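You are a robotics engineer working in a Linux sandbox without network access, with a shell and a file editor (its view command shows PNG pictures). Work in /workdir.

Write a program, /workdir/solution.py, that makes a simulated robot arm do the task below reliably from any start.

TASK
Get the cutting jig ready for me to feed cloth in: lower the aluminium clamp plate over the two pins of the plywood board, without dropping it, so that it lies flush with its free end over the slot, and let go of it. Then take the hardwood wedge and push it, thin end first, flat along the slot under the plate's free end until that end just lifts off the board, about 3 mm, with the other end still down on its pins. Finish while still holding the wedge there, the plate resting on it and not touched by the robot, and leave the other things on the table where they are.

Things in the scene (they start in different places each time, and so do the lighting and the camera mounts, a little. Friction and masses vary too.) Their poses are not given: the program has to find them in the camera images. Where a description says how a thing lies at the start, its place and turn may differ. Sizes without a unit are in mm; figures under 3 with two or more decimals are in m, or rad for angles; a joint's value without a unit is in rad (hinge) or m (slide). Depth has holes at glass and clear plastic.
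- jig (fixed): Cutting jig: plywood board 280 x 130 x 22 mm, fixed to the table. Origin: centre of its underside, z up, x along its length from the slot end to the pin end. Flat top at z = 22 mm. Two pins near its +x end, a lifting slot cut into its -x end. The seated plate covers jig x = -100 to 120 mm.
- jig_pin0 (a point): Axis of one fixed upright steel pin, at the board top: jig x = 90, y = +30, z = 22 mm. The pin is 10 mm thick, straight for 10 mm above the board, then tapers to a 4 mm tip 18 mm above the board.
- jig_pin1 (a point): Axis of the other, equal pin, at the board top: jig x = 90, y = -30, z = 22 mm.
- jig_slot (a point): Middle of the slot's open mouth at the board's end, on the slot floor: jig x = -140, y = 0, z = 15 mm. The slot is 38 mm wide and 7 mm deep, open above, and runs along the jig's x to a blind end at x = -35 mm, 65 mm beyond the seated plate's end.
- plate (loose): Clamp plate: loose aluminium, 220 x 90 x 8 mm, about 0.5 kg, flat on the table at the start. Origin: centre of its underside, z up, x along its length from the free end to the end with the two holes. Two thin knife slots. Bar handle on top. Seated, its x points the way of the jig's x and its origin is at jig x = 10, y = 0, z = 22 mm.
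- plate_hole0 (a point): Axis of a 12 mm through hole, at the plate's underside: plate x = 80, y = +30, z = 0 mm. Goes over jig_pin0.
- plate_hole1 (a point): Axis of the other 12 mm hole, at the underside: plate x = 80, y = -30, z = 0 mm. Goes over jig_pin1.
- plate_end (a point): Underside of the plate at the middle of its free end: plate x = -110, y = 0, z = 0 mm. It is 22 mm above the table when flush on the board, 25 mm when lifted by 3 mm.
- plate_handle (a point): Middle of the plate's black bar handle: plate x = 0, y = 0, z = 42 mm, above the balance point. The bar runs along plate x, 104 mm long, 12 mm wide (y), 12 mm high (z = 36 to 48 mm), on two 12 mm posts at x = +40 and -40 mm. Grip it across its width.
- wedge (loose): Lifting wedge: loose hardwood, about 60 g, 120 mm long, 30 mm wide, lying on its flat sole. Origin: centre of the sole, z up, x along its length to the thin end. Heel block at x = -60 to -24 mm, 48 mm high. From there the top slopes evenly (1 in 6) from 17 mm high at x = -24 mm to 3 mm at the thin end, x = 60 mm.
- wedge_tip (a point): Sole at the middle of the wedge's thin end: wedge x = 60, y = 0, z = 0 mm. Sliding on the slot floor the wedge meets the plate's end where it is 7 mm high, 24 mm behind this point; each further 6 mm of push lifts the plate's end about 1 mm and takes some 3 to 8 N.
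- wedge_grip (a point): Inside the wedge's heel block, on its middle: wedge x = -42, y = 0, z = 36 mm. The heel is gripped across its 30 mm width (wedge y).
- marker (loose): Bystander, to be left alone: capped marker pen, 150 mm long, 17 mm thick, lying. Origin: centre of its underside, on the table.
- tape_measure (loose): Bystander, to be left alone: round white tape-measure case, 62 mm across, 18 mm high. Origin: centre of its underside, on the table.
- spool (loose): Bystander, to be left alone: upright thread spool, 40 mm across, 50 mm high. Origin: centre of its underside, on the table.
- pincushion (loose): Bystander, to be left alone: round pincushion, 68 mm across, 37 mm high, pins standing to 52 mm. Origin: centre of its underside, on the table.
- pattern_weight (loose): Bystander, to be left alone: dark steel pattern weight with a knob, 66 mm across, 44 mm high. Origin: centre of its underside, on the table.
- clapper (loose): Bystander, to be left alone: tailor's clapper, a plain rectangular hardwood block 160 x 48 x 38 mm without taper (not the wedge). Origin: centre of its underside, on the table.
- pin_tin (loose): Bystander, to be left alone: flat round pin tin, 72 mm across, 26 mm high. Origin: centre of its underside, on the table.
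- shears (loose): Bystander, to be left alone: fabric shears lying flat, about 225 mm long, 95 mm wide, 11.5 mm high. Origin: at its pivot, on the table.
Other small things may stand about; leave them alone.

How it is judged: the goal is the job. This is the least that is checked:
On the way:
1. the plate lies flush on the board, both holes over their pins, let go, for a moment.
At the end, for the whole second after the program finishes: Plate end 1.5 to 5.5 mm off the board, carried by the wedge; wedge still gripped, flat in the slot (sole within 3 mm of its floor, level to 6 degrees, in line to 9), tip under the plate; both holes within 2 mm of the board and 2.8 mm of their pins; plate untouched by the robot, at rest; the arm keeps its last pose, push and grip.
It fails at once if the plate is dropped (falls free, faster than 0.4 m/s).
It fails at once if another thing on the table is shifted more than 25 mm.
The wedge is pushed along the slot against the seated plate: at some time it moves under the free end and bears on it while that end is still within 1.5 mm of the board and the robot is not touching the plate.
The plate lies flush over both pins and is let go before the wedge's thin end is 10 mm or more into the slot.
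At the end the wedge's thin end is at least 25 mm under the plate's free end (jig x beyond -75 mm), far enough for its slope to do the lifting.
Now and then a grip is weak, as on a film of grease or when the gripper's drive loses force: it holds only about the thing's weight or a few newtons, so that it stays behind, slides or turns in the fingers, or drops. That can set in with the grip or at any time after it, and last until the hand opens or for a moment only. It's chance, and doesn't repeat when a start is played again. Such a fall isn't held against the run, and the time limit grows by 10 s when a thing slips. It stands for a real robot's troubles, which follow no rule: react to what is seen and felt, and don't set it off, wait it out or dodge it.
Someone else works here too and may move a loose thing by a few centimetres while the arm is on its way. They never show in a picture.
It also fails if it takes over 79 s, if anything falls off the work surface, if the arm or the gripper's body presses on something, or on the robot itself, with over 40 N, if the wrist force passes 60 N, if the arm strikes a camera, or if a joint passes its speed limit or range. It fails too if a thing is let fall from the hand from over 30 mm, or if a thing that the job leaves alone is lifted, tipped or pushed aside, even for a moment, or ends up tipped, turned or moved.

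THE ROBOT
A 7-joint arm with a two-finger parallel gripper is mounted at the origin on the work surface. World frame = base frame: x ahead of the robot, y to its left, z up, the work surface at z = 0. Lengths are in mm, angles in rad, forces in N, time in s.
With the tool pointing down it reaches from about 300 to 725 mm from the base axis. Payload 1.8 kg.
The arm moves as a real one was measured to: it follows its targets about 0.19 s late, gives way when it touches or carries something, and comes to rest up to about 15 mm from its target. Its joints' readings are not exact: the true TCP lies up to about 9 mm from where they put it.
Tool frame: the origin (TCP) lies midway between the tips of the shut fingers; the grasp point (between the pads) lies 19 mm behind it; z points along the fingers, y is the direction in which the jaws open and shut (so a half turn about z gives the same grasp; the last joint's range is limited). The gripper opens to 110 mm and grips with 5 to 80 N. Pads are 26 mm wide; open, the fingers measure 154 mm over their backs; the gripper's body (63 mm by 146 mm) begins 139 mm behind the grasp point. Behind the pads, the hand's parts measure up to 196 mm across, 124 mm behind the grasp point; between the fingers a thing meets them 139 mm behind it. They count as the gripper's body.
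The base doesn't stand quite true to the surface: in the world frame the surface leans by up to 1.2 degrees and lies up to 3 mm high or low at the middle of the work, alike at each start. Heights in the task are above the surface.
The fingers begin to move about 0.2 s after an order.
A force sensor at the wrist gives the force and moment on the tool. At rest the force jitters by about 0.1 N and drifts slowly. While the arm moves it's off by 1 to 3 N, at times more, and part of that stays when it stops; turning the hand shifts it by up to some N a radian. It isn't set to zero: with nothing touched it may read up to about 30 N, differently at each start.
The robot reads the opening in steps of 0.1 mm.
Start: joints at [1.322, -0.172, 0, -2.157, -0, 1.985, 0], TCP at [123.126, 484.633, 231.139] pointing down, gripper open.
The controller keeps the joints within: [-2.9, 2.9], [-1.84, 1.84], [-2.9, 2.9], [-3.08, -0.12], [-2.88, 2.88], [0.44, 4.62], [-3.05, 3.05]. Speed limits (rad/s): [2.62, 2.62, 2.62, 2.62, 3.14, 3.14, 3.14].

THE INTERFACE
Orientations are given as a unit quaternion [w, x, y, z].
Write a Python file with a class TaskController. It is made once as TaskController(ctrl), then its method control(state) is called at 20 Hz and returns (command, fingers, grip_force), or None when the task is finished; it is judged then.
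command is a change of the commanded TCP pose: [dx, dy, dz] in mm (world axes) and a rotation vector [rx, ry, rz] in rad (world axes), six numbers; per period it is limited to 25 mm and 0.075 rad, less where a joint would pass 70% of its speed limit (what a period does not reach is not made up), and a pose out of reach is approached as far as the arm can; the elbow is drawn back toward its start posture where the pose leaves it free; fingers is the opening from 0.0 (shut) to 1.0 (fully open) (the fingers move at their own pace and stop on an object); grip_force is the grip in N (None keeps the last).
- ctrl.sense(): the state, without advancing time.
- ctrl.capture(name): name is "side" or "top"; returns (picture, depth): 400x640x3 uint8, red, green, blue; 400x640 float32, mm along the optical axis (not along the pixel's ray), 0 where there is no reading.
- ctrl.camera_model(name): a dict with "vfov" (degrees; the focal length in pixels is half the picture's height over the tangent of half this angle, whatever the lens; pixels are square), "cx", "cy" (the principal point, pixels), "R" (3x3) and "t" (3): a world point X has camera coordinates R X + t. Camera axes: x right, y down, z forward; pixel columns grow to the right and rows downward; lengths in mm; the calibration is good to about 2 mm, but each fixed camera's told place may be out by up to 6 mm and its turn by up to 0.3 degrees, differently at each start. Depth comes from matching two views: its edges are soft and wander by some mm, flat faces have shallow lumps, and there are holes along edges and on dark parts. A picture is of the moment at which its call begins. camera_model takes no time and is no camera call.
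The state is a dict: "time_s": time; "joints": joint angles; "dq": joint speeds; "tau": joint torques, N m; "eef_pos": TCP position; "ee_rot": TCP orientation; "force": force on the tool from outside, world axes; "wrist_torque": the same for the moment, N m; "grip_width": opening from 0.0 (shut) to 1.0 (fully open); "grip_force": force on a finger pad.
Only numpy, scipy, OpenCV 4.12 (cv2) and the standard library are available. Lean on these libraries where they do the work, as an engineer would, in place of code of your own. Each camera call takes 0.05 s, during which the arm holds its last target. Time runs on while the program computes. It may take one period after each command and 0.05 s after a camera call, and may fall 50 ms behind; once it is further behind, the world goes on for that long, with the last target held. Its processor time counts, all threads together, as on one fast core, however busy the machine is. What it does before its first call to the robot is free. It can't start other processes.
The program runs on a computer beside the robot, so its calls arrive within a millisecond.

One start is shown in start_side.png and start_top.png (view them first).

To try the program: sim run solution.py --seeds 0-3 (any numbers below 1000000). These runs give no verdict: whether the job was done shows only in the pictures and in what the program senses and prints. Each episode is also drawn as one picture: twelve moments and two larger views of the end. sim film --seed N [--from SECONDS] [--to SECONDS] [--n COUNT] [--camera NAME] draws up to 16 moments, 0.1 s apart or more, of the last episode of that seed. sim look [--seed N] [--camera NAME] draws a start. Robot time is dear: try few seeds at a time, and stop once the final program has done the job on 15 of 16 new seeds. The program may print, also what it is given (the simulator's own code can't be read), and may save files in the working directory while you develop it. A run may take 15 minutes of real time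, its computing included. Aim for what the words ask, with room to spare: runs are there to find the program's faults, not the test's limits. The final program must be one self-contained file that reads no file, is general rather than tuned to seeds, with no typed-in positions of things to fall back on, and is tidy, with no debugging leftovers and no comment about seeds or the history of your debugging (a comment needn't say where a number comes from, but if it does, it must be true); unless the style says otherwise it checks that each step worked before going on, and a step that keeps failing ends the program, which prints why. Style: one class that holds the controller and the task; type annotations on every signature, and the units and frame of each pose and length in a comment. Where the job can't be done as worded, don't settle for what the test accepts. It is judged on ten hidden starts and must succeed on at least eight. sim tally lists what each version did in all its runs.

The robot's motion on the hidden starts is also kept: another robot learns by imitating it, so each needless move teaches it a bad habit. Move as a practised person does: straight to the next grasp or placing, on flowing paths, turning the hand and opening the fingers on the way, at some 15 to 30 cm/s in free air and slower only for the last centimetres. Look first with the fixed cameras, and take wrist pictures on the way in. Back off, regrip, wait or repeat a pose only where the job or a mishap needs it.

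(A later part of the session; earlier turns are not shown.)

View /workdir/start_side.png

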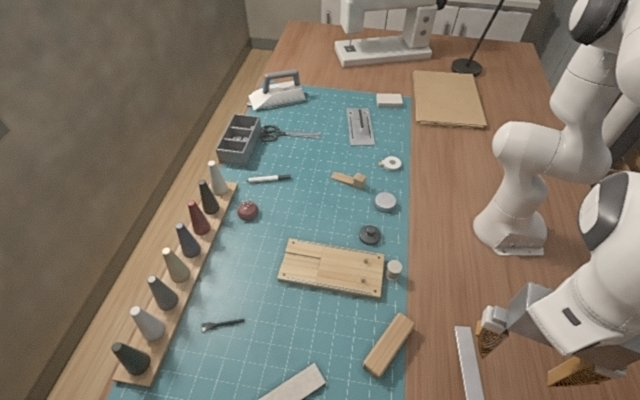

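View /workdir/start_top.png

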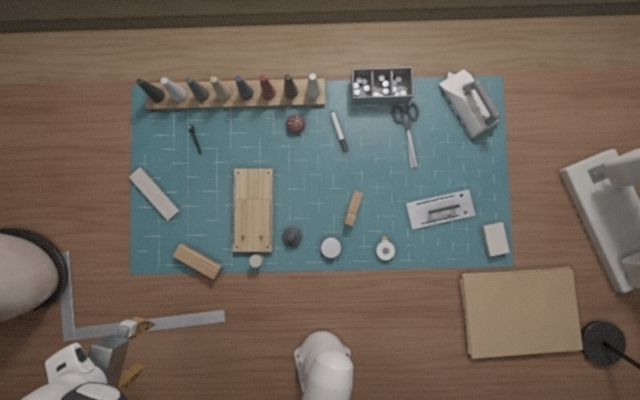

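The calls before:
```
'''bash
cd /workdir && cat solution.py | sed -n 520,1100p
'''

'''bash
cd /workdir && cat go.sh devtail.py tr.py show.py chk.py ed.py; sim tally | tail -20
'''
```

```text
        return max(0.35, distance / 220, np.sqrt(distance / 120), turn / 0.9 + 0.3)

    def _travel(self, target: Array, height: float) -> None:
        """Plan one arc to a waypoint, with the TCP at least height mm up while crossing."""
        wrist = self._apply(self._tool_pose(target), (0, 0, -WRIST_LENGTH))  # mm, table frame
        if np.hypot(*wrist[:2]) > FULL_REACH:
            raise RuntimeError("the hand would have to go out of reach")
        start = self.goal
        up, down = max(0.0, height - start[2]) * UP, min(0.0, target[2] - height) * UP
        across = target - start - up - down
        delay, span = 0.5 * self._duration(up) * up.any(), self._duration(across)
        self._stroke(up, self._duration(up))
        self._stroke(across, span, delay)
        if down.any():
            self._stroke(down, self._duration(down) + 0.3, delay + span - 0.35)
        middle = (start[:2] + target[:2]) / 2
        bulge = middle * max(0.0, INNER_REACH / np.linalg.norm(middle) - 1)
        self._stroke(bulge, span / 2, delay)
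        self._stroke(-bulge, span / 2, delay + span / 2)

    def _steer(self, target: Array, span: float = 0.0) -> None:
        """Blend in a correction lasting span s or more, so that the motion ends at another waypoint."""
        self._stroke(target - self.goal, max(span, self._duration(target - self.goal)))

    def _halt(self) -> None:
        """Drop the plan and stay where the tool is."""
        self.strokes = []
        self.goal = self._waypoint(self.tcp, self.goal[3])

    def _brake(self) -> None:
        """Drop the plan and coast to a stop."""
        span = 0.5  # s; a stroke is at its fastest, 1.5 times its mean speed, halfway through
        speed = (self._planned(self.now + PERIOD) - self._planned(self.now)) / PERIOD
        self._halt()
        self.goal -= speed * span / 3
        self._stroke(speed * span / 1.5, span, -LEAD - span / 2)

    def _give_way(self, force: Array) -> None:
        """Shift the plan along a contact force (N, table axes), so that pins and walls can guide."""
        self.goal[:3] += np.clip(0.12 * (force - np.clip(force, -1.5, 1.5)), -0.5, 0.5)

    def _clear_height(self, target: Array, held: str | None = None) -> float:
        """TCP height (mm) at which the fingers, or the held thing, clear all on the way to target."""
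        if held:
            body = self._apply(self.in_hand, self._skeleton(held))  # mm, tool frame
        else:
            body = np.array([[0, -30, 0], [0, 30, 0]])
        swept = np.vstack([self._apply(self._tool_pose(waypoint), body)
                           for waypoint in np.linspace(self.goal, target, 30)])
        things = np.vstack([self.clutter] + [self._apply(pose, self._skeleton(name))
                                             for name, pose in self.poses.items() if name != held])
        gap = cKDTree(swept[:, :2]).query(things[:, :2], distance_upper_bound=45)[0]
        hang = target[2] - swept[-len(body):, 2].min()  # mm below the TCP
        return things[np.isfinite(gap), 2].max(initial=SEAT[2]) + hang + 25

    def _servo(self) -> Array:
        """The command that keeps the arm on the plan in spite of its lag, friction and sag."""
        lead = LEAD + self.look_next * PERIOD / 2  # a picture holds the command for longer
        past, present, soon, before, ahead, after = (  # planned tool frame to world frame
            self.table @ self._tool_pose(self._planned(self.now + offset))
            for offset in (-0.025, 0, 0.025, lead - 0.1, lead, lead + 0.1))
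        joints = self.state["joints"]
        flange, tool = self._jacobians(joints)
        inverse = np.linalg.pinv(tool)
        error = self._difference(present, self.table @ self.tcp)
        error_rate = self._difference(soon, past) / 0.05 - tool @ self.state["dq"]
        arriving, leaving = self._difference(ahead, before) / 0.1, self._difference(after, ahead) / 0.1
        speeds = inverse @ (0.65 * arriving + 0.35 * leaving)  # rad/s
        elbow_drift = -0.68 * joints[2] * (np.eye(7) - inverse @ tool)[:, 2]  # rad/s
        self.eased_load += np.clip(self.load - self.eased_load, -1.5, 1.5)
        torque = (JOINT_FRICTION * np.tanh((speeds + elbow_drift + 4 * inverse @ error) / 0.008)
                  + (JOINT_DAMPER + flange.T @ FLANGE_DAMPER @ flange) @ speeds
                  + ARM_MASS * 1e-6 * flange[:3].T @ (leaving - arriving)[:3] / 0.1
                  + tool[:3].T @ self.eased_load / 1000 - JOINT_BIAS)  # N m
        spring = JOINT_SPRING + flange.T @ FLANGE_SPRING @ flange
        bound = np.repeat([2.0, 0.01], 3)  # mm, rad
        self.trim = np.clip(self.trim + 1.6 * PERIOD * np.clip(error, -bound, bound),
                            -8 * bound, 8 * bound)
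        offset = tool @ np.linalg.solve(spring, torque) + 0.45 * error + 0.045 * error_rate + self.trim
        # A gross error means that the controller has cut commands short; those are made up.
        lost = error - np.clip(error, -10 * bound, 10 * bound)
        self.commanded = self._displaced(self.commanded, -0.1 * lost)
        command = self._difference(self._displaced(ahead, offset), self.commanded)
        command /= max(1.0, np.linalg.norm(command[:3]) / 24.9, np.linalg.norm(command[3:]) / 0.0745)
        self.commanded = self._displaced(self.commanded, command)
        return command

    @staticmethod
    def _jacobians(joints: Array) -> list[Array]:
        """Jacobians of the flange and of the TCP: mm and rad per rad, world axes."""
        frame, frames = np.eye(4), []
        for (a, d, twist), angle in zip(LINKS, joints):
            c, s, straight = np.cos(angle), np.sin(angle), 1 - abs(twist)
            frame = frame @ np.array([[c, -s, 0, a],
                                      [s * straight, c * straight, -twist, -twist * d],
                                      [s * twist, c * twist, straight, straight * d],
                                      [0, 0, 0, 1]])
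            frames.append(frame)
        axes, origins = np.array(frames)[:, :3, 2], np.array(frames)[:, :3, 3]
        return [np.vstack([np.cross(axes, origins[-1] + length * axes[-1] - origins).T, axes.T])
                for length in (0.0, TOOL_LENGTH)]

    # ---------------------------------------------------------------- vision

    def _survey(self) -> None:
        """Find the surface, the jig, the plate and the wedge, and make both cameras agree."""
        shots = {name: self.ctrl.capture(name) for name in ("top", "side")}
        planes, views = [], {}
        for name, (picture, depth) in shots.items():
            model = self.ctrl.camera_model(name)
            camera = Camera(R=np.array(model["R"]), t=np.array(model["t"]), depth_scale=1.0,
                            focal=len(depth) / 2 / np.tan(np.radians(model["vfov"]) / 2),
                            centre=np.array([model["cx"], model["cy"]]))
            planes.append(self._fit_surface(self._cloud(camera, depth)[::3, ::3].reshape(-1, 3)))
            self.cameras[name] = self._reframed(camera, self._surface_pose(planes[-1]))
            views[name] = self._view(self.cameras[name], picture, depth)
        plane = np.mean(planes, axis=0)
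        plane[2] = np.clip(plane[2] / 2, -3, 3)  # the base stands truer than the cameras can tell
        self.table = self._surface_pose(plane)
        self._read(self.ctrl.sense())

        top = [self._find(views["top"], name) for name in PARTS]
        side = top
        for _ in range(2):
            side = [self._fit([views["side"]], name, pose, LYING)[0] for name, pose in zip(PARTS, side)]
        # Each camera takes half of the shift, turn and scale between the two layouts.
        a, b = (np.array([complex(*pose[:2, 3]) for pose in poses]) for poses in (top, side))
        ratio = np.vdot(a - a[0], b - b[0]) / np.vdot(a - a[0], a - a[0])
        for name, jig, factor in (("top", a[0], ratio ** -0.5), ("side", b[0], ratio ** 0.5)):
            shift = jig - factor * (a[0] + b[0]) / 2
            change = self._pose((shift.real, shift.imag, 0), (np.angle(factor), 0, 0))
            self.cameras[name] = self._reframed(self.cameras[name], change, abs(factor))
            views[name] = self._view(self.cameras[name], *shots[name])
        for name, pose in zip(PARTS, top):
            self.poses[name] = self._fit(list(views.values()), name, pose, LYING)[0]

        points = views["top"].points
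        points[..., 2] = cv2.medianBlur(points[..., 2], 3)
        robot = cv2.dilate(points[..., 2], np.ones((11, 11))) > 180
        points = points[(points[..., 2] > 12) & ~robot]
        for name, pose in self.poses.items():
            extent = np.abs(self._skeleton(name)[:, :2]).max(axis=0) + 10  # mm
            points = points[(np.abs(self._apply(np.linalg.inv(pose), points)[:, :2]) > extent).any(1)]
        self.clutter = points
        self._read(self.ctrl.sense())

    def _look(self, name: str) -> View:
        """Take a picture with the named camera."""
        self._read(self.ctrl.sense())
        self.last_look = self.now
        return self._view(self.cameras[name], *self.ctrl.capture(name))

    def _look_is_due(self, interval: float) -> bool:
        """Book a picture interval s after the last one; true in the period after the booking."""
        self.look_next = not self.look_now and self.now - self.last_look > interval
        return self.look_now

    def _follow(self, name: str, camera: str) -> float:
        """Look again at a thing at rest; returns how far its ends have moved (mm), if they have."""
        old, view, skeleton = self.poses[name], self._look(camera), self._skeleton(name)
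        if self._visible(view, self._apply(old, skeleton), []).mean() < 0.6:
            return 0.0
        new, match = self._fit([view], name, next(self._search(view, name, old, 0.9)), LYING)
        shift = np.linalg.norm(self._apply(new, skeleton) - self._apply(old, skeleton), axis=1).max()
        if match < 0.65 or shift < 5 or not self._is_plausible(view, name, new):
            return 0.0
        self.poses[name] = new
        return shift

    def _watch(self, name: str) -> bool:
        """Look where the held thing is, and update its pose in the hand; false if in doubt.

        A slip is believed once two pictures in a row show it.
        """
        view = self._look("side")
        if name == "wedge":
            self.flush_heights.append(self._plate_heights(view))
        guess = self.tcp @ self.as_gripped
        guess[:3, 3] = self._held()[:3, 3]
        spread = np.array(HELD[name])
        tip = self._apply(guess, [(WEDGE_TIP, 0, 0)])
        if name == "wedge" and not self._visible(view, tip, self._camouflage(name))[0]:
            spread[0] = 0.01  # only the tip shows where the wedge is along its length
        pose, match = self._fit([view], name, guess, spread)
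        loose, loose_match = self._fit([view], name, pose if match > 0.6 else guess, SLIPPED)
        if max(match, loose_match) < 0.6:
            pivot = self._pose(GRASP_POINT[name])
            turned = [guess @ pivot @ self._pose(angles=(0, pitch, 0)) @ np.linalg.inv(pivot)
                      for pitch in (-0.25, 0.25, 0.55)]
            loose, loose_match = max((self._fit([view], name, start, SLIPPED) for start in turned),
                                     key=lambda fit: fit[1])
        change = self._difference(loose, pose)
        slip = np.array([change[2], change[3:] @ pose[:3, 1]]) / VISIBLE_SLIP[name]
        slip *= np.abs(slip).max() > 1 and loose_match > max(0.7, match - 0.05)
        confirmed, self.slip = slip @ self.slip > 0, slip
        if confirmed:
            self.in_hand = self.as_gripped = np.linalg.inv(self.tcp) @ loose
            return True
        if match < 0.45 or slip.any():
            return False
        self.in_hand = np.linalg.inv(self.tcp) @ pose
        if name == "plate":
            self._note_fingers(view, pose)
        return True

    def _note_fingers(self, view: View, plate: Array) -> None:
        """Record where along the handle the fingers are, if a view of the plate's pose shows it."""
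        sight = (self._eye(view.camera) - plate[:3, 3]) @ plate[:3, :2]  # mm, plate x and y
        facing, side = np.sign(sight)
        along = facing * np.arange(40, -20, -0.5)  # mm, plate x
        pixels = self._project(view.camera, self._apply(plate, [(x, 6 * side, 42) for x in along]))
        warmth = self._sample(view.warmth, pixels)
        # The orange pad's edge that faces the camera stands out against the black bar.
        edge = along[np.argmax(warmth > (warmth.max() + warmth[0]) / 2)]  # mm, plate x
        cover = self._sample(view.points, pixels[np.abs(along - edge) < 10])[:, 2].max() - plate[2, 3]
        if abs(sight[0]) < 0.6 * abs(sight[1]) and warmth.max() - warmth[0] > 12 and cover < 110:
            self.finger_places.append(edge - facing * PAD_WIDTH / 2)

    def _calibrate_hand(self) -> None:
        """Make the reported TCP agree with where the fingers were seen on the held plate."""
        plate = self._held()
        reported = np.linalg.inv(self.in_hand)[:2, 3]  # mm, plate frame
        seen = (np.median(self.finger_places[-5:] or reported[0]), 0)  # mm, plate frame
        self._correct_tcp(plate[:3, :2] @ np.clip(seen - reported, -10, 10))
        self.in_hand = np.linalg.inv(self.tcp) @ plate

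    def _correct_tcp(self, shift: Array) -> None:
        """From now on take the TCP to be shift (mm, table axes) away from where it was reported."""
        self.table = self.table @ self._pose(-shift)
        self.tcp = self._pose(shift) @ self.tcp
        self.goal[:3] += shift

    def _plate_heights(self, view: View) -> Array:
        """Table z (mm) seen at the LIFT_POINTS of the seated plate, masked where they are hidden."""
        seat = self._seat()
        points = self._apply(seat, LIFT_POINTS)
        heights = self._sample(view.points, np.round(self._project(view.camera, points)))[:, 2]
        shown = self._visible(view, points, [self._apply(seat, self._corners(PARTS["plate"][1]))])
        return np.ma.array(heights, mask=~shown | (np.abs(heights - points[:, 2]) > 14))

    def _measure_lift(self) -> float:
        """Rise (mm) of the plate's end since it lay flush; takes more pictures while in doubt."""
        flush = np.ma.stack(self.flush_heights).mean(axis=0)
        share = (110 - LIFT_POINTS[:, 0]) / 220  # of the end's rise, as the plate pivots
        lifts: list[float] = []
        while not lifts or (len(lifts) < 8 and abs(np.mean(lifts) - LIFT) > 0.8 + 0.1 * len(lifts)):
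            view = self._look("side")
            rise = self._plate_heights(view) - flush
            lifts.append(float(np.ma.average(rise / share, weights=share ** 2)))
        if not self._is_seated(self._fit([view], "plate", self._seat(), SLIPPED)[0], np.inf):
            raise RuntimeError("the plate has come off its pins")
        return float(np.mean(lifts))

    def _view(self, camera: Camera, picture: Array, depth: Array) -> View:
< truncated lines 255-328 >
...ect(view.camera, np.dstack([x, y, np.full_like(x, near[2, 3] + level)]))
        alike = self._likeness(view, name, pixels, near[2, 3])
        size, scores = int(radius / cell), []
        poses = [self._pose(angles=(yaw, 0, 0)) @ near for yaw in np.arange(-turn, turn, 0.1)]
        for pose in poses:
            body = np.zeros((2 * size + 1, 2 * size + 1), np.float32)
            for part in PARTS[name]:
                corners = self._corners(part) @ pose[:3, :3].T
                flat = corners[:, :2] - (corners[:, 2:] - level) * sight[:2] / sight[2]
                outline = cv2.convexHull(np.int32(16 * (flat[:, ::-1] / cell + size)))
                cv2.fillConvexPoly(body, outline, 1.0, shift=4)
            rim = cv2.dilate(body, np.ones((5, 5))) - body
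            scores.append(cv2.filter2D(alike, -1, body / body.sum() - rim / rim.sum()))
        best = np.max(scores, axis=0)
        while allowed.any():
            peak = np.unravel_index(np.where(allowed, best, -np.inf).argmax(), best.shape)
            pose = poses[np.argmax([score[peak] for score in scores])].copy()
            pose[:2, 3] = x[peak], y[peak]
            yield pose
            allowed &= np.hypot(x - x[peak], y - y[peak]) > 60

    def _likeness(self, view: View, name: str, pixels: Array, base: float) -> Array:
        """How much (0 to 1) each pixel looks like a thing with its underside at table z = base mm."""
        tint = self._sample(view.warmth, pixels) / (
            cv2.GaussianBlur(self._sample(view.grey, pixels), (0, 0), 1.3) + 5)
        height = self._sample(view.points, pixels)[..., 2] - base  # mm
        if name == "plate":  # grey, between the mat's blue and the wood's orange
            alike = np.interp(tint, (-0.3, -0.02, 0.1, 0.25), (0, 1, 1, 0))
        else:
            alike = np.interp(tint, (0.04, 0.18), (0, 1))
        if name == "jig":
            alike *= (height > 10) & (height < 35)
        hidden = np.zeros_like(view.grey)
        for solid in view.hand + self._camouflage(name):
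            cv2.fillConvexPoly(hidden, cv2.convexHull(np.int32(self._project(view.camera, solid))), 1.0)
        hidden = self._sample(cv2.dilate(hidden, np.ones((3, 3))), pixels) > 0
        return np.where(hidden | (height > 65), 0.3, alike).astype(np.float32)

    def _depth_gap(self, view: View, name: str, pose: Array) -> Array:
        """From where a pose puts the top face to where depth sees it: mm, table axes."""
        face = self._apply(pose, FACES[name])
        return np.median(self._sample(view.points, self._project(view.camera, face)) - face, axis=0)

    def _end_cue(self, view: View, name: str, pose: Array) -> float:
        """Larger when the pose has the thing the right way round than when it is reversed."""
        def seen(image: Array, points: ArrayLike) -> Array:
            """An image at some points (mm, thing's frame)."""
            return self._sample(image, self._project(view.camera, self._apply(pose, points)))

        def height(points: ArrayLike) -> float:
            """Mean table z (mm) seen at some points (mm, thing's frame)."""
            return seen(view.points, points)[:, 2].mean()

        if name == "jig":  # the slot lies lower than its banks, and the pins show on the wood
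            slot = [(x, y, 15) for x in range(-130, -40, 5) for y in (-8, 0, 8)]
            banks = [(x, y, 22) for x in range(-130, -40, 5) for y in (-42, -32, 32, 42)]
            pins = [(90 + x, pin + y, 28) for pin in (-30, 30)
                    for x in range(-9, 10, 3) for y in range(-9, 10, 3)]
            contrast = seen(view.grey, pins).std() / seen(view.grey, pins).mean()
            return height(banks) - height(slot) + 100 * contrast
        if name == "plate":  # the holes are darker than the metal around them
            metal = seen(view.grey, [(80, 0, 8), (98, 30, 8), (98, -30, 8)]).mean()
            return -seen(view.grey, [(80, 30, 8), (80, -30, 8)]).mean() / metal
        return height([(x, 0, 48) for x in (-50, -42, -34)])  # the heel is tall

    def _fit(self, views: Sequence[View], name: str, guess: Array,
             spread: ArrayLike) -> tuple[Array, float]:
        """Fit a thing's pose to its outline, marks and depth, held to a guess by spread.

        Returns the pose and the share of the visible outline that matches it.
        """
        pose, match = guess, 0.0
        axes = np.kron(np.eye(2), guess[:3, :3])
        prior = axes @ np.diag(np.power(spread, -2.0)) @ axes.T
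        for reach in (5, 3, 2):  # px
            edges = [self._edge_rows(view, name, pose, reach) for view in views]
            others = [self._depth_rows(view, name, pose) for view in views]
            if reach < 5 and name in MARKS:
                others += [self._mark_rows(view, name, pose) for view in views]
            rows = np.vstack(edges + others)
            seen = np.isfinite(rows[:, 6])
            slopes, misses = rows[:, :6], np.nan_to_num(rows[:, 6])
            weights = seen.astype(float)
            for _ in range(6):
                step = np.linalg.solve(slopes.T * weights @ slopes + prior,
                                       slopes.T * weights @ misses + prior @ self._difference(guess, pose))
                weights = seen / (1 + ((misses - slopes @ step) / 0.5) ** 2)
            pose = self._displaced(pose, step)
            count = sum(map(len, edges))
            match = np.sum(weights[:count] > 0.17) / max(count, 12)
        return pose, match

    def _edge_rows(self, view: View, name: str, pose: Array, reach: int) -> Array:
        """Fit equations from the change of colour at the outline, sought within reach px."""
        parts = [self._apply(pose, self._corners(part)) for part in PARTS[name]]
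        points, normals = [], []  # mm, table frame; outward in the picture
        # The handle has no colour of its own, and a gripped heel merges with the fingers.
        for index, corners in enumerate(parts if name == "wedge" and self.opening else parts[:1]):
            if name == "plate":
                corners = corners[1::2]  # the top face
            pixels = self._project(view.camera, corners)
            hull = cv2.convexHull(np.float32(pixels), returnPoints=False)[:, 0]
            rim, outward = [], []
            for i, j in zip(hull, np.roll(hull, -1)):
                edge = pixels[j] - pixels[i]
                length = np.hypot(*edge)
                if length > 5:
                    for share in np.linspace(2.4 / length, 1 - 2.4 / length, int(length / 2)):
                        rim.append(corners[i] + share * (corners[j] - corners[i]))
                        outward.append((edge[1] / length, -edge[0] / length))
            rim, outward = np.reshape(rim, (-1, 3)), np.reshape(outward, (-1, 2))
            shown = self._visible(view, rim, parts[:index] + parts[index + 1:] + self._camouflage(name))
            points.append(rim[shown])
            normals.append(outward[shown])
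        points, normals = np.vstack(points), np.vstack(normals)
        if not len(points):
            return np.zeros((0, 7))
        profiles = -self._profiles(view.warmth, view.camera, points, normals, reach + 3)
        if name == "plate":  # its edge is where the grey first gives way to any colour
            profiles = np.maximum.accumulate(np.abs(profiles - np.median(profiles[:, 0])), axis=1)
        rise = ndimage.gaussian_filter1d(profiles, 3, axis=1, order=1)[:, 12:-12]
        rows = self._pixel_rows(view.camera, pose, points, normals, self._peaks(rise, 0.4))
        if name == "plate":  # its sides mirror their surroundings, which blurs an edge that shows one
            side = np.maximum(-PARTS[name][0][4] * rows[:, :3] @ pose[:3, 2], 0)  # px
            rows[:, 6] -= side / 2
            rows /= 1 + 1.5 * side[:, None] ** 2
        return rows

    def _mark_rows(self, view: View, name: str, pose: Array) -> Array:
        """Fit equations from the jig's screws or the plate's knife slots and holes."""
        points = self._apply(pose, [point for point, _ in MARKS[name]])
        across = pose[:3, [axis for _, axis in MARKS[name]]].T
        normals = self._project(view.camera, points + across) - self._project(view.camera, points)
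        normals /= np.linalg.norm(normals, axis=1, keepdims=True)
        profiles = np.log(self._profiles(view.grey, view.camera, points, normals, 4) + 5)
        dip = ndimage.gaussian_filter1d(profiles - profiles.mean(), 3, axis=1, order=2)[:, 10:-10]
        rows = self._pixel_rows(view.camera, pose, points, normals, self._peaks(dip, 0.002))
        handle = [self._apply(pose, self._corners(part)) for part in PARTS[name][1:]]
        return rows[self._visible(view, points, handle)] * (4.0 if name == "jig" else 2.0)

    def _depth_rows(self, view: View, name: str, pose: Array) -> Array:
        """Fit equations from the depth of the top face."""
        points = self._apply(pose, FACES[name])
        normal = np.linalg.svd(points - points.mean(axis=0), full_matrices=False)[2][2]
        gaps = self._sample(view.points, np.round(self._project(view.camera, points))) - points
        gaps[:, 2] += DEPTH_SAG[name]
        rows = np.c_[np.tile(normal, (len(points), 1)), np.cross(points - pose[:3, 3], normal),
                     gaps @ normal]
        upper = [self._apply(pose, self._corners(part)) for part in PARTS[name][1:]]
        usable = self._visible(view, points, upper) & (np.linalg.norm(gaps, axis=1) < 50)
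        return rows[usable] / (12.0 if name == "wedge" else 7.0)

    def _pixel_rows(self, camera: Camera, pose: Array, points: Array, normals: Array,
                    misses: Array) -> Array:
        """Per point: px along its normal per mm and rad of pose change (table axes), and its miss."""
        moved = self._project(camera, points[:, None] + np.eye(3)) - self._project(camera, points)[:, None]
        slopes = np.einsum("nij,nj->ni", moved, normals)
        return np.c_[slopes, np.cross(points - pose[:3, 3], slopes), misses]

    def _visible(self, view: View, points: Array, solids: list[Array]) -> Array:
        """Which points (mm, table frame) are clear of the robot and of some convex solids."""
        pixels = self._project(view.camera, points)
        around = pixels[:, None] + [(0, 0), (3, 0), (-3, 0), (0, 3), (0, -3)]
        shown = self._sample(view.points, around)[..., 2].max(axis=1) < points[:, 2] + 65
        for solid in solids + view.hand:
            hull = cv2.convexHull(np.float32(self._project(view.camera, solid)))
            shown &= np.array([cv2.pointPolygonTest(hull, pixel, True) for pixel in pixels.tolist()]) < -2
        return shown

    def _camouflage(self, name: str) -> list[Array]:
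        """Corners (mm, table frame) of the solids against which a thing's colour does not show."""
        if name == "wedge" and "jig" in self.poses:
            return [self._apply(self.poses["jig"], self._corners(PARTS["jig"][0]))]
        return []

    def _profiles(self, image: Array, camera: Camera, points: Array, normals: Array,
                  reach: int) -> Array:
        """The image along each point's normal, reach px either way in quarter pixels."""
        offsets = np.linspace(-reach, reach, 8 * reach + 1)[:, None]
        return self._sample(image, self._project(camera, points)[:, None] + offsets * normals[:, None])

    @staticmethod
    def _peaks(profiles: Array, least: float) -> Array:
        """Place of each quarter-pixel profile's peak, px from its middle; NaN where it has none."""
        size = profiles.shape[1]
        top = profiles.argmax(axis=1)
        inner = top.clip(1, size - 2)
        left, middle, right = (profiles[np.arange(len(top)), inner + k] for k in (-1, 0, 1))
        place = inner + (left - right) / (2 * np.minimum(left - 2 * middle + right, -1e-9))
        return np.where((top == inner) & (middle > least), (place - size // 2) / 4, np.nan)

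    @staticmethod
    def _sample(image: Array, pixels: Array) -> Array:
        """The image, interpolated at (column, row) places."""
        shape = pixels.shape[:-1] + image.shape[2:]
        if not pixels.size:
            return np.zeros(shape)
        grid = np.float32(pixels).reshape(len(pixels), -1, 2)
        return cv2.remap(image, grid, None, cv2.INTER_LINEAR,
                         borderMode=cv2.BORDER_REPLICATE).reshape(shape)

    @staticmethod
    def _eye(camera: Camera) -> Array:
        """Where the camera is: mm, table frame."""
        return -camera.R.T @ camera.t

    @staticmethod
    def _project(camera: Camera, points: Array) -> Array:
        """Pixels (column, row) of points (mm, table frame)."""
        local = points @ camera.R.T + camera.t
        return camera.focal * local[..., :2] / local[..., 2:] + camera.centre

    @staticmethod
    def _cloud(camera: Camera, depth: Array) -> Array:
        """The point seen at each pixel: mm, in the frame in which the camera is placed."""
        z = depth * np.float32(camera.depth_scale)
        x = np.float32((np.arange(z.shape[1]) - camera.centre[0]) / camera.focal)
        y = np.float32((np.arange(z.shape[0]) - camera.centre[1]) / camera.focal)
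        return cv2.transform(cv2.merge([x * z, y[:, None] * z, z]),
                             np.c_[camera.R.T, -camera.R.T @ camera.t])

    @staticmethod
    def _reframed(camera: Camera, change: Array, scale: float = 1.0) -> Camera:
        """The camera in a new frame whose points, times scale, change takes to the old one."""
        return Camera(R=camera.R @ change[:3, :3], t=(camera.R @ change[:3, 3] + camera.t) / scale,
                      focal=camera.focal, centre=camera.centre, depth_scale=camera.depth_scale / scale)

    @staticmethod
    def _fit_surface(points: Array) -> Array:
        """Slopes along x and y, and height (mm) at mid reach, of the surface in world points."""
        x, y, z = points[(np.abs(points - (MID_REACH, 0, 0)) < (260, 500, 30)).all(axis=1)].T
        terms = np.c_[x - MID_REACH, y, np.ones(len(x))]
        flat = np.ones(len(x), bool)
        for tolerance in (10, 6, 4, 4, 4):  # mm
            plane = np.linalg.lstsq(terms[flat], z[flat], rcond=None)[0]
            flat = np.abs(z - terms @ plane) < tolerance
        return plane

    def _surface_pose(self, plane: Array) -> Array:
        """Table frame to world frame, for a fitted surface."""
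        height = plane[2] - plane[0] * MID_REACH  # mm, at the base axis
        return self._pose((0, 0, height), (0, -plane[0], plane[1]))

    # -------------------------------------------------------------- geometry

    @staticmethod
    def _pose(place: ArrayLike = (0, 0, 0), angles: ArrayLike = (0, 0, 0)) -> Array:
        """4x4 matrix from a place (mm) and yaw, pitch, roll (rad)."""
        pose = np.eye(4)
        pose[:3, :3], pose[:3, 3] = Rotation.from_euler("ZYX", angles).as_matrix(), place
        return pose

    def _tool_pose(self, waypoint: Array) -> Array:
        """Pose of the tool at a waypoint."""
```

```text
#!/bin/bash
# go.sh seeds [truth frames] [fault expr]
(cat solution.py; echo; echo "VERB=${VERB:-1};TRUTH=${2:-0};FAULT=lambda s,r:${3:-r}"; cat devtail.py) > dev.py
sim run dev.py --seeds $1 | tee last.txt | grep -v 'LOG\|drawn\|printed:'
awk '/^seed [0-9]+:/{s=$2+0} /LOG/{system("mv "$2" data/run"s".pkl")}' last.txt

import pickle as _pk, time as _tm
_Base=TaskController
np.set_printoptions(precision=1,suppress=True,linewidth=170)
def _z(r): return (r[0][80:350,150:480].copy(),(r[1][80:350,150:480]*10).astype(np.uint16))
class _Ctl:
    def __init__(s,c,o): s.c=c;s.o=o;s.sense=c.sense;s.camera_model=c.camera_model
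    def capture(s,n):
        r=s.c.capture(n);s.o.shots.append(dict(n=n,t=s.o.state['time_s'],op=s.o.opening,tcp=s.o.tcp,st=s.o.state,im=_z(r),fits=[]));return r
class TaskController(_Base):
    def __init__(s,c): super().__init__(_Ctl(c,s));s.raw=c;s.shots=[];s.log=[];s.ev=[];s.extra={}
    def rel(s,T):
        T=np.linalg.inv(s.poses['jig'])@T;return np.r_[T[:3,3],Rotation.from_matrix(T[:3,:3]).as_euler('ZYX',degrees=True)]
    def _fit(s,views,name,guess,spread,start=None):
        r=super()._fit(views,name,guess,spread);s.shots[-1]['fits'].append((name,guess,spread,start,r));return r
    def note(s,tag):
        s.ev.append((tag,s.state['time_s']))
        if VERB>1 or VERB and tag.split()[0] in('down','pushed'): print('  %.2f %s'%(s.state['time_s'],tag),s.rel(s._held()),'kin',s.rel(s.tcp@s.as_gripped),'w %.1f'%s._width())
    def _pick(s,n,*a):
        r=yield from super()._pick(n,*a);s.note('picked '+n)
        return r
    def _carry(s,n,*a): r=yield from super()._carry(n,*a);s.note('hover '+n);return r
    def _lower(s,n,*a): r=yield from super()._lower(n,*a);s.note('down '+n);return r
    def _release(s,n,*a): s.note('release '+n);return (yield from super()._release(n,*a))
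    def _push(s,*a): r=yield from super()._push(*a);s.note('pushed');return r
    def _follow(s,n,c):
        r=super()._follow(n,c)
        if r: print('  %.2f follow'%s.state['time_s'],n,c,'%.1f'%r)
        return r
    def _watch(s,n):
        a=s.as_gripped;r=super()._watch(n)
        if a is not s.as_gripped: print('  %.2f SLIP'%s.state['time_s'],n,s.rel(s._held())-s.rel(s.tcp@a))
        return r
    def _heel_slip(s,a,b):
        r=super()._heel_slip(a,b);s.extra.setdefault('heel',[]).append((r,round(float((b-a).sum()/(b.max()-min(a.min(),b.min()))),1)));return r
    def _calibrate_hand(s): a=s.tcp[:3,3].copy();super()._calibrate_hand();s.extra['cal']=s.tcp[:3,3]-a
    def _find_fallen(s,n,l): r=super()._find_fallen(n,l);print('  %.1f fallen'%s.state['time_s'],n,l is None,r if r is None else s.rel(r));return r
    def control(s,st):
        try: r=super().control(st)
        except Exception:
            import traceback;print(traceback.format_exc());r=None
        s.log.append(dict(s.state,tcp=s.tcp,ref=s._planned(s.now),held=s._held(),cmd=None if r is None else r[0]))
        if r is None:
            s.extra['after']=[_z(s.raw.capture('side')) for _ in range(10)];s.extra['top']=s.raw.capture('top');s.extra['end']=s.raw.sense()
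            f='data/r_%d.pkl'%(abs(s.raw.camera_model('top')['t'][1])*1000%100000);print('LOG',f);print('  cal',s.extra.get('cal'))
            _pk.dump(dict(log=s.log,shots=s.shots[:2]+s.shots[2:][-115:],ev=s.ev,poses=s.poses,cams=s.cameras,table=s.table,extra=s.extra),open(f,'wb'))
            return None
        return FAULT(s,r)

def inject(s,r,tag,t0,t1,f=None,F=None):
    t=[t for k,t in s.ev if k==tag]
    if t and t0<s.state['time_s']-t[0]<t1 and not s.extra.get('over'):
        if r[1]>0: s.extra['over']=1;return r
        return r[0],r[1] if f is None else f/110,F or r[2]
    return r
from show import *
d,c=load(sys.argv[1]);L=[l for l in d['log'] if float(sys.argv[2])<=l['time_s']<=float(sys.argv[3])];R=c.poses['jig'][:3,:3]
for l in L[::int(sys.argv[4])]: print('%.2f'%l['time_s'],rel(c,l['held']),'F',(l['force']-L[0]['force'])@R,'M',(l['wrist_torque']-L[0]['wrist_torque'])@R*10,'%.1f %.1f'%(l['grip_width']*110,l['grip_force']))
import sys,pickle,numpy as np,cv2
from solution import *
from pl import plot
np.set_printoptions(precision=1,suppress=True,linewidth=170)
def unz(r): return np.pad(r[0],((80,50),(150,160),(0,0)),'edge'),np.pad(r[1],((80,50),(150,160))).astype(np.float32)/10
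def load(seed):
    d=pickle.load(open(f'data/run{seed}.pkl','rb'))
    for s in d['shots']: s['im']=unz(s['im'])
    c=TaskController(None);c.cameras=d['cams'];c.table=d['table'];c.poses=d['poses'];return d,c
def vw(c,s): c.opening=s.get('op',0);c.state=s['st'];c.tcp=s['tcp'];return c._view(c.cameras[s['n']],*s['im'])
def rel(c,T):
    T=np.linalg.inv(c.poses['jig'])@T;return np.r_[T[:3,3],Rotation.from_matrix(T[:3,:3]).as_euler('ZYX',degrees=True)]
def tiles(seed,t0,t1,n=15):
    d,c=load(seed);S=[s for s in d['shots'][2:] if t0<=s['t']<=t1];S=[S[i] for i in np.unique(np.linspace(0,len(S)-1,n).round().astype(int))];o=[]
    for s in S:
        cam=c.cameras[s['n']];f=s['fits'];u=c._project(cam,(f[-1][4][0] if f else s['tcp'])[:3,3]).round()-45
        M=np.array([[4,0,-4*u[0]],[0,4,-4*u[1]]]);im=cv2.warpAffine(s['im'][0],M,(360,360),flags=cv2.INTER_CUBIC);im=cv2.convertScaleAbs(im,alpha=130/im.mean())
        for name,_,_,_,(T,m) in f[-1:]:
            for p in PARTS[name]: cv2.polylines(im,[cv2.convexHull(np.int32((c._project(cam,c._apply(T,c._corners(p)))-u)*64))],True,(255,0,0),1,cv2.LINE_AA,4)
            cv2.putText(im,'%.2f %s'%(m,rel(c,T)),(2,350),0,.36,(255,255,0))
        cv2.putText(im,'%s: %.1f'%(seed,s['t']),(2,15),0,.5,(255,255,0));o.append(im)
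    return o
def save(o):
    o=o+[0*o[0]]*(-len(o)%5);cv2.imwrite('pics/z.png',np.vstack([np.hstack(o[i:i+5]) for i in range(0,len(o),5)])[...,::-1])
if __name__=='__main__':
    seed,t0,t1=sys.argv[1],float(sys.argv[2]),float(sys.argv[3]);save(tiles(seed,t0,t1));d,c=load(seed);L=[l for l in d['log'] if t0<=l['time_s']<=t1];R=c.poses['jig'][:3,:3];t=np.array([l['time_s'] for l in L]);P=np.array([l['tcp'][:3,3] for l in L])
    plot([('v',np.gradient(P,t,axis=0)@R),('z',P[:,2]),('err',[(l['tcp'][:3,3]-l['ref'][:3])@R for l in L]),('roterr',[np.degrees(c._waypoint(l['tcp'])-l['ref'])[3:].clip(-5,5) for l in L]),('F',[(l['force']-L[0]['force'])@R for l in L]),('M',[(l['wrist_torque']-L[0]['wrist_torque'])@R for l in L]),('grip',[(l['grip_width']*110,l['grip_force']) for l in L])],'pics/p.png',t)
from show import *
import warnings;warnings.simplefilter('ignore');o=[]
for seed in sys.argv[1:]:
    d,c=load(seed);ev=dict(d['ev'])
    if 'pushed' not in ev: print(seed,'NOT FINISHED');continue
    c.flush_heights=[c._plate_heights(vw(c,s)) for s in d['shots'] if s['n']=='side' and ev['picked wedge']-1.5<s['t']<ev['down wedge']+.01];b=np.ma.stack(c.flush_heights).mean(0);sh=(110-LIFT_POINTS[:,0])/220
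    c.tcp=d['log'][-1]['tcp'];V=[c._view(c.cameras['side'],*unz(i)) for i in d['extra']['after']];lift=np.mean([np.ma.average((c._plate_heights(v)-b)/sh,weights=sh**2) for v in V]);T=c._fit(V[-1:],'plate',c._seat(),SLIPPED)[0]
    v0=vw(c,d['shots'][1]);g1=np.mean([v.grey for v in V],0);P=v0.points;m=(cv2.blur(P[...,2],(3,3))>5)&(P[...,2]<70)&(P[...,0]>230)&(P[...,0]<830)&(v0.points[...,1]>-520);m[:85]=0;m[345:]=0;m[:,475:]=0;m[:,:155]=0
    for n,_,_,_,(X,_) in d['shots'][1]['fits'][-3:]: m&=~(abs(c._apply(np.linalg.inv(X),P)[...,:2])<abs(c._skeleton(n)[:,:2]).max(0)+25).all(-1)
    m&=cv2.dilate(V[0].points[...,2],np.ones((13,13)))<90;lab,k=ndimage.label(ndimage.binary_opening(m));mv=[];hp=lambda g:np.float32(np.log(g+5)-cv2.GaussianBlur(np.log(g+5),(0,0),3));A,B=hp(v0.grey),hp(g1)
    for i in range(1,k+1):
        if (lab==i).sum()<45 or A[lab==i].std()<.07: continue
        y,x=np.nonzero(ndimage.binary_dilation(lab==i));D=np.mgrid[-4:4.1:.25,-4:4.1:.25].reshape(2,-1).T;S=c._sample(B,np.c_[x,y][None]+D[:,None]);s=[np.corrcoef(r,A[y,x])[0,1] for r in S];mv.append((np.hypot(*D[np.argmax(s)]),max(s)))
    print(seed,'t %.1f lift %.1f'%(ev['pushed'],lift),'holes',rel(c,T@c._pose((80,0,0)))[:4],'grip %.0f'%d['extra']['end']['grip_force'],'bystanders',len(mv),'max px',np.array(max(mv)),'q7 %.2f'%max(abs(l['joints'][6]) for l in d['log']))
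    u=c._project(V[0].camera,c._apply(c.poses['jig'],(-40,0,22))).round()-62;o.append(cv2.warpAffine(unz(d['extra']['after'][-1])[0],np.array([[2.9,0,-2.9*u[0]],[0,2.9,-2.9*u[1]]]),(360,360),flags=cv2.INTER_CUBIC));cv2.putText(o[-1],seed,(5,20),0,.6,(255,255,0))
save(o)
import re
class Ed:
    def __enter__(s): s.t=open('solution.py').read();return s
    def __exit__(s,e,*a):
        if e is None: open('solution.py','w').write(s.t)
    def sub(s,a,b): assert s.t.count(a)==1,(s.t.count(a),a);s.t=s.t.replace(a,b)
    def meth(s,n,b):
        m=re.search(r'    def %s\(.*?\n(?=\n    (def |@|# ---)|\Z)'%n,s.t,re.S);s.t=s.t[:m.start()]+b.lstrip('\n')+s.t[m.end():]
versions 1-2: 10 runs
version 3, dev.py: 3 runs, on seeds 0-2; peak wrist force 8 N, highest fall 0 mm, largest shift of a thing to be left alone 0 mm
version 4, dev.py: 3 runs, on seeds 0-2; peak wrist force 8 N, highest fall 0 mm, largest shift of a thing to be left alone 0 mm
version 5, dev.py: 2 runs, on seeds 0-1; peak wrist force 23 N, highest fall 0 mm, largest shift of a thing to be left alone 0 mm
version 6, dev.py: 4 runs, on seeds 1-4; peak wrist force 9 N, highest fall 0 mm, largest shift of a thing to be left alone 0 mm
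version 7, dev.py: 6 runs, on seeds 3-8; peak wrist force 9 N, highest fall 0 mm, largest shift of a thing to be left alone 0 mm
version 8, dev.py: 8 runs, on seeds 9-16; peak wrist force 16 N, highest fall 0 mm, largest shift of a thing to be left alone 0 mm
version 9, probe.py: 24 runs, on seeds 8-31; peak wrist force 0 N, highest fall 0 mm, largest shift of a thing to be left alone 0 mm
version 10, dev.py: 3 runs, on seeds 17-19; peak wrist force 8 N, highest fall 26 mm, largest shift of a thing to be left alone 9 mm
version 11, dev.py: 4 runs, on seeds 20-23; peak wrist force 60 N, highest fall 75 mm, largest shift of a thing to be left alone 0 mm
version 12, dev.py: 4 runs, on seeds 17-20; peak wrist force 9 N, highest fall 25 mm, largest shift of a thing to be left alone 9 mm
version 13, dev.py: 4 runs, on seeds 21-24; peak wrist force 17 N, highest fall 58 mm, largest shift of a thing to be left alone 4 mm
version 14, dev.py: 12 runs, on seeds 9,12,15,20-21,25-31; peak wrist force 18 N, highest fall 0 mm, largest shift of a thing to be left alone 10 mm
The program as it stands hasn't run.
```

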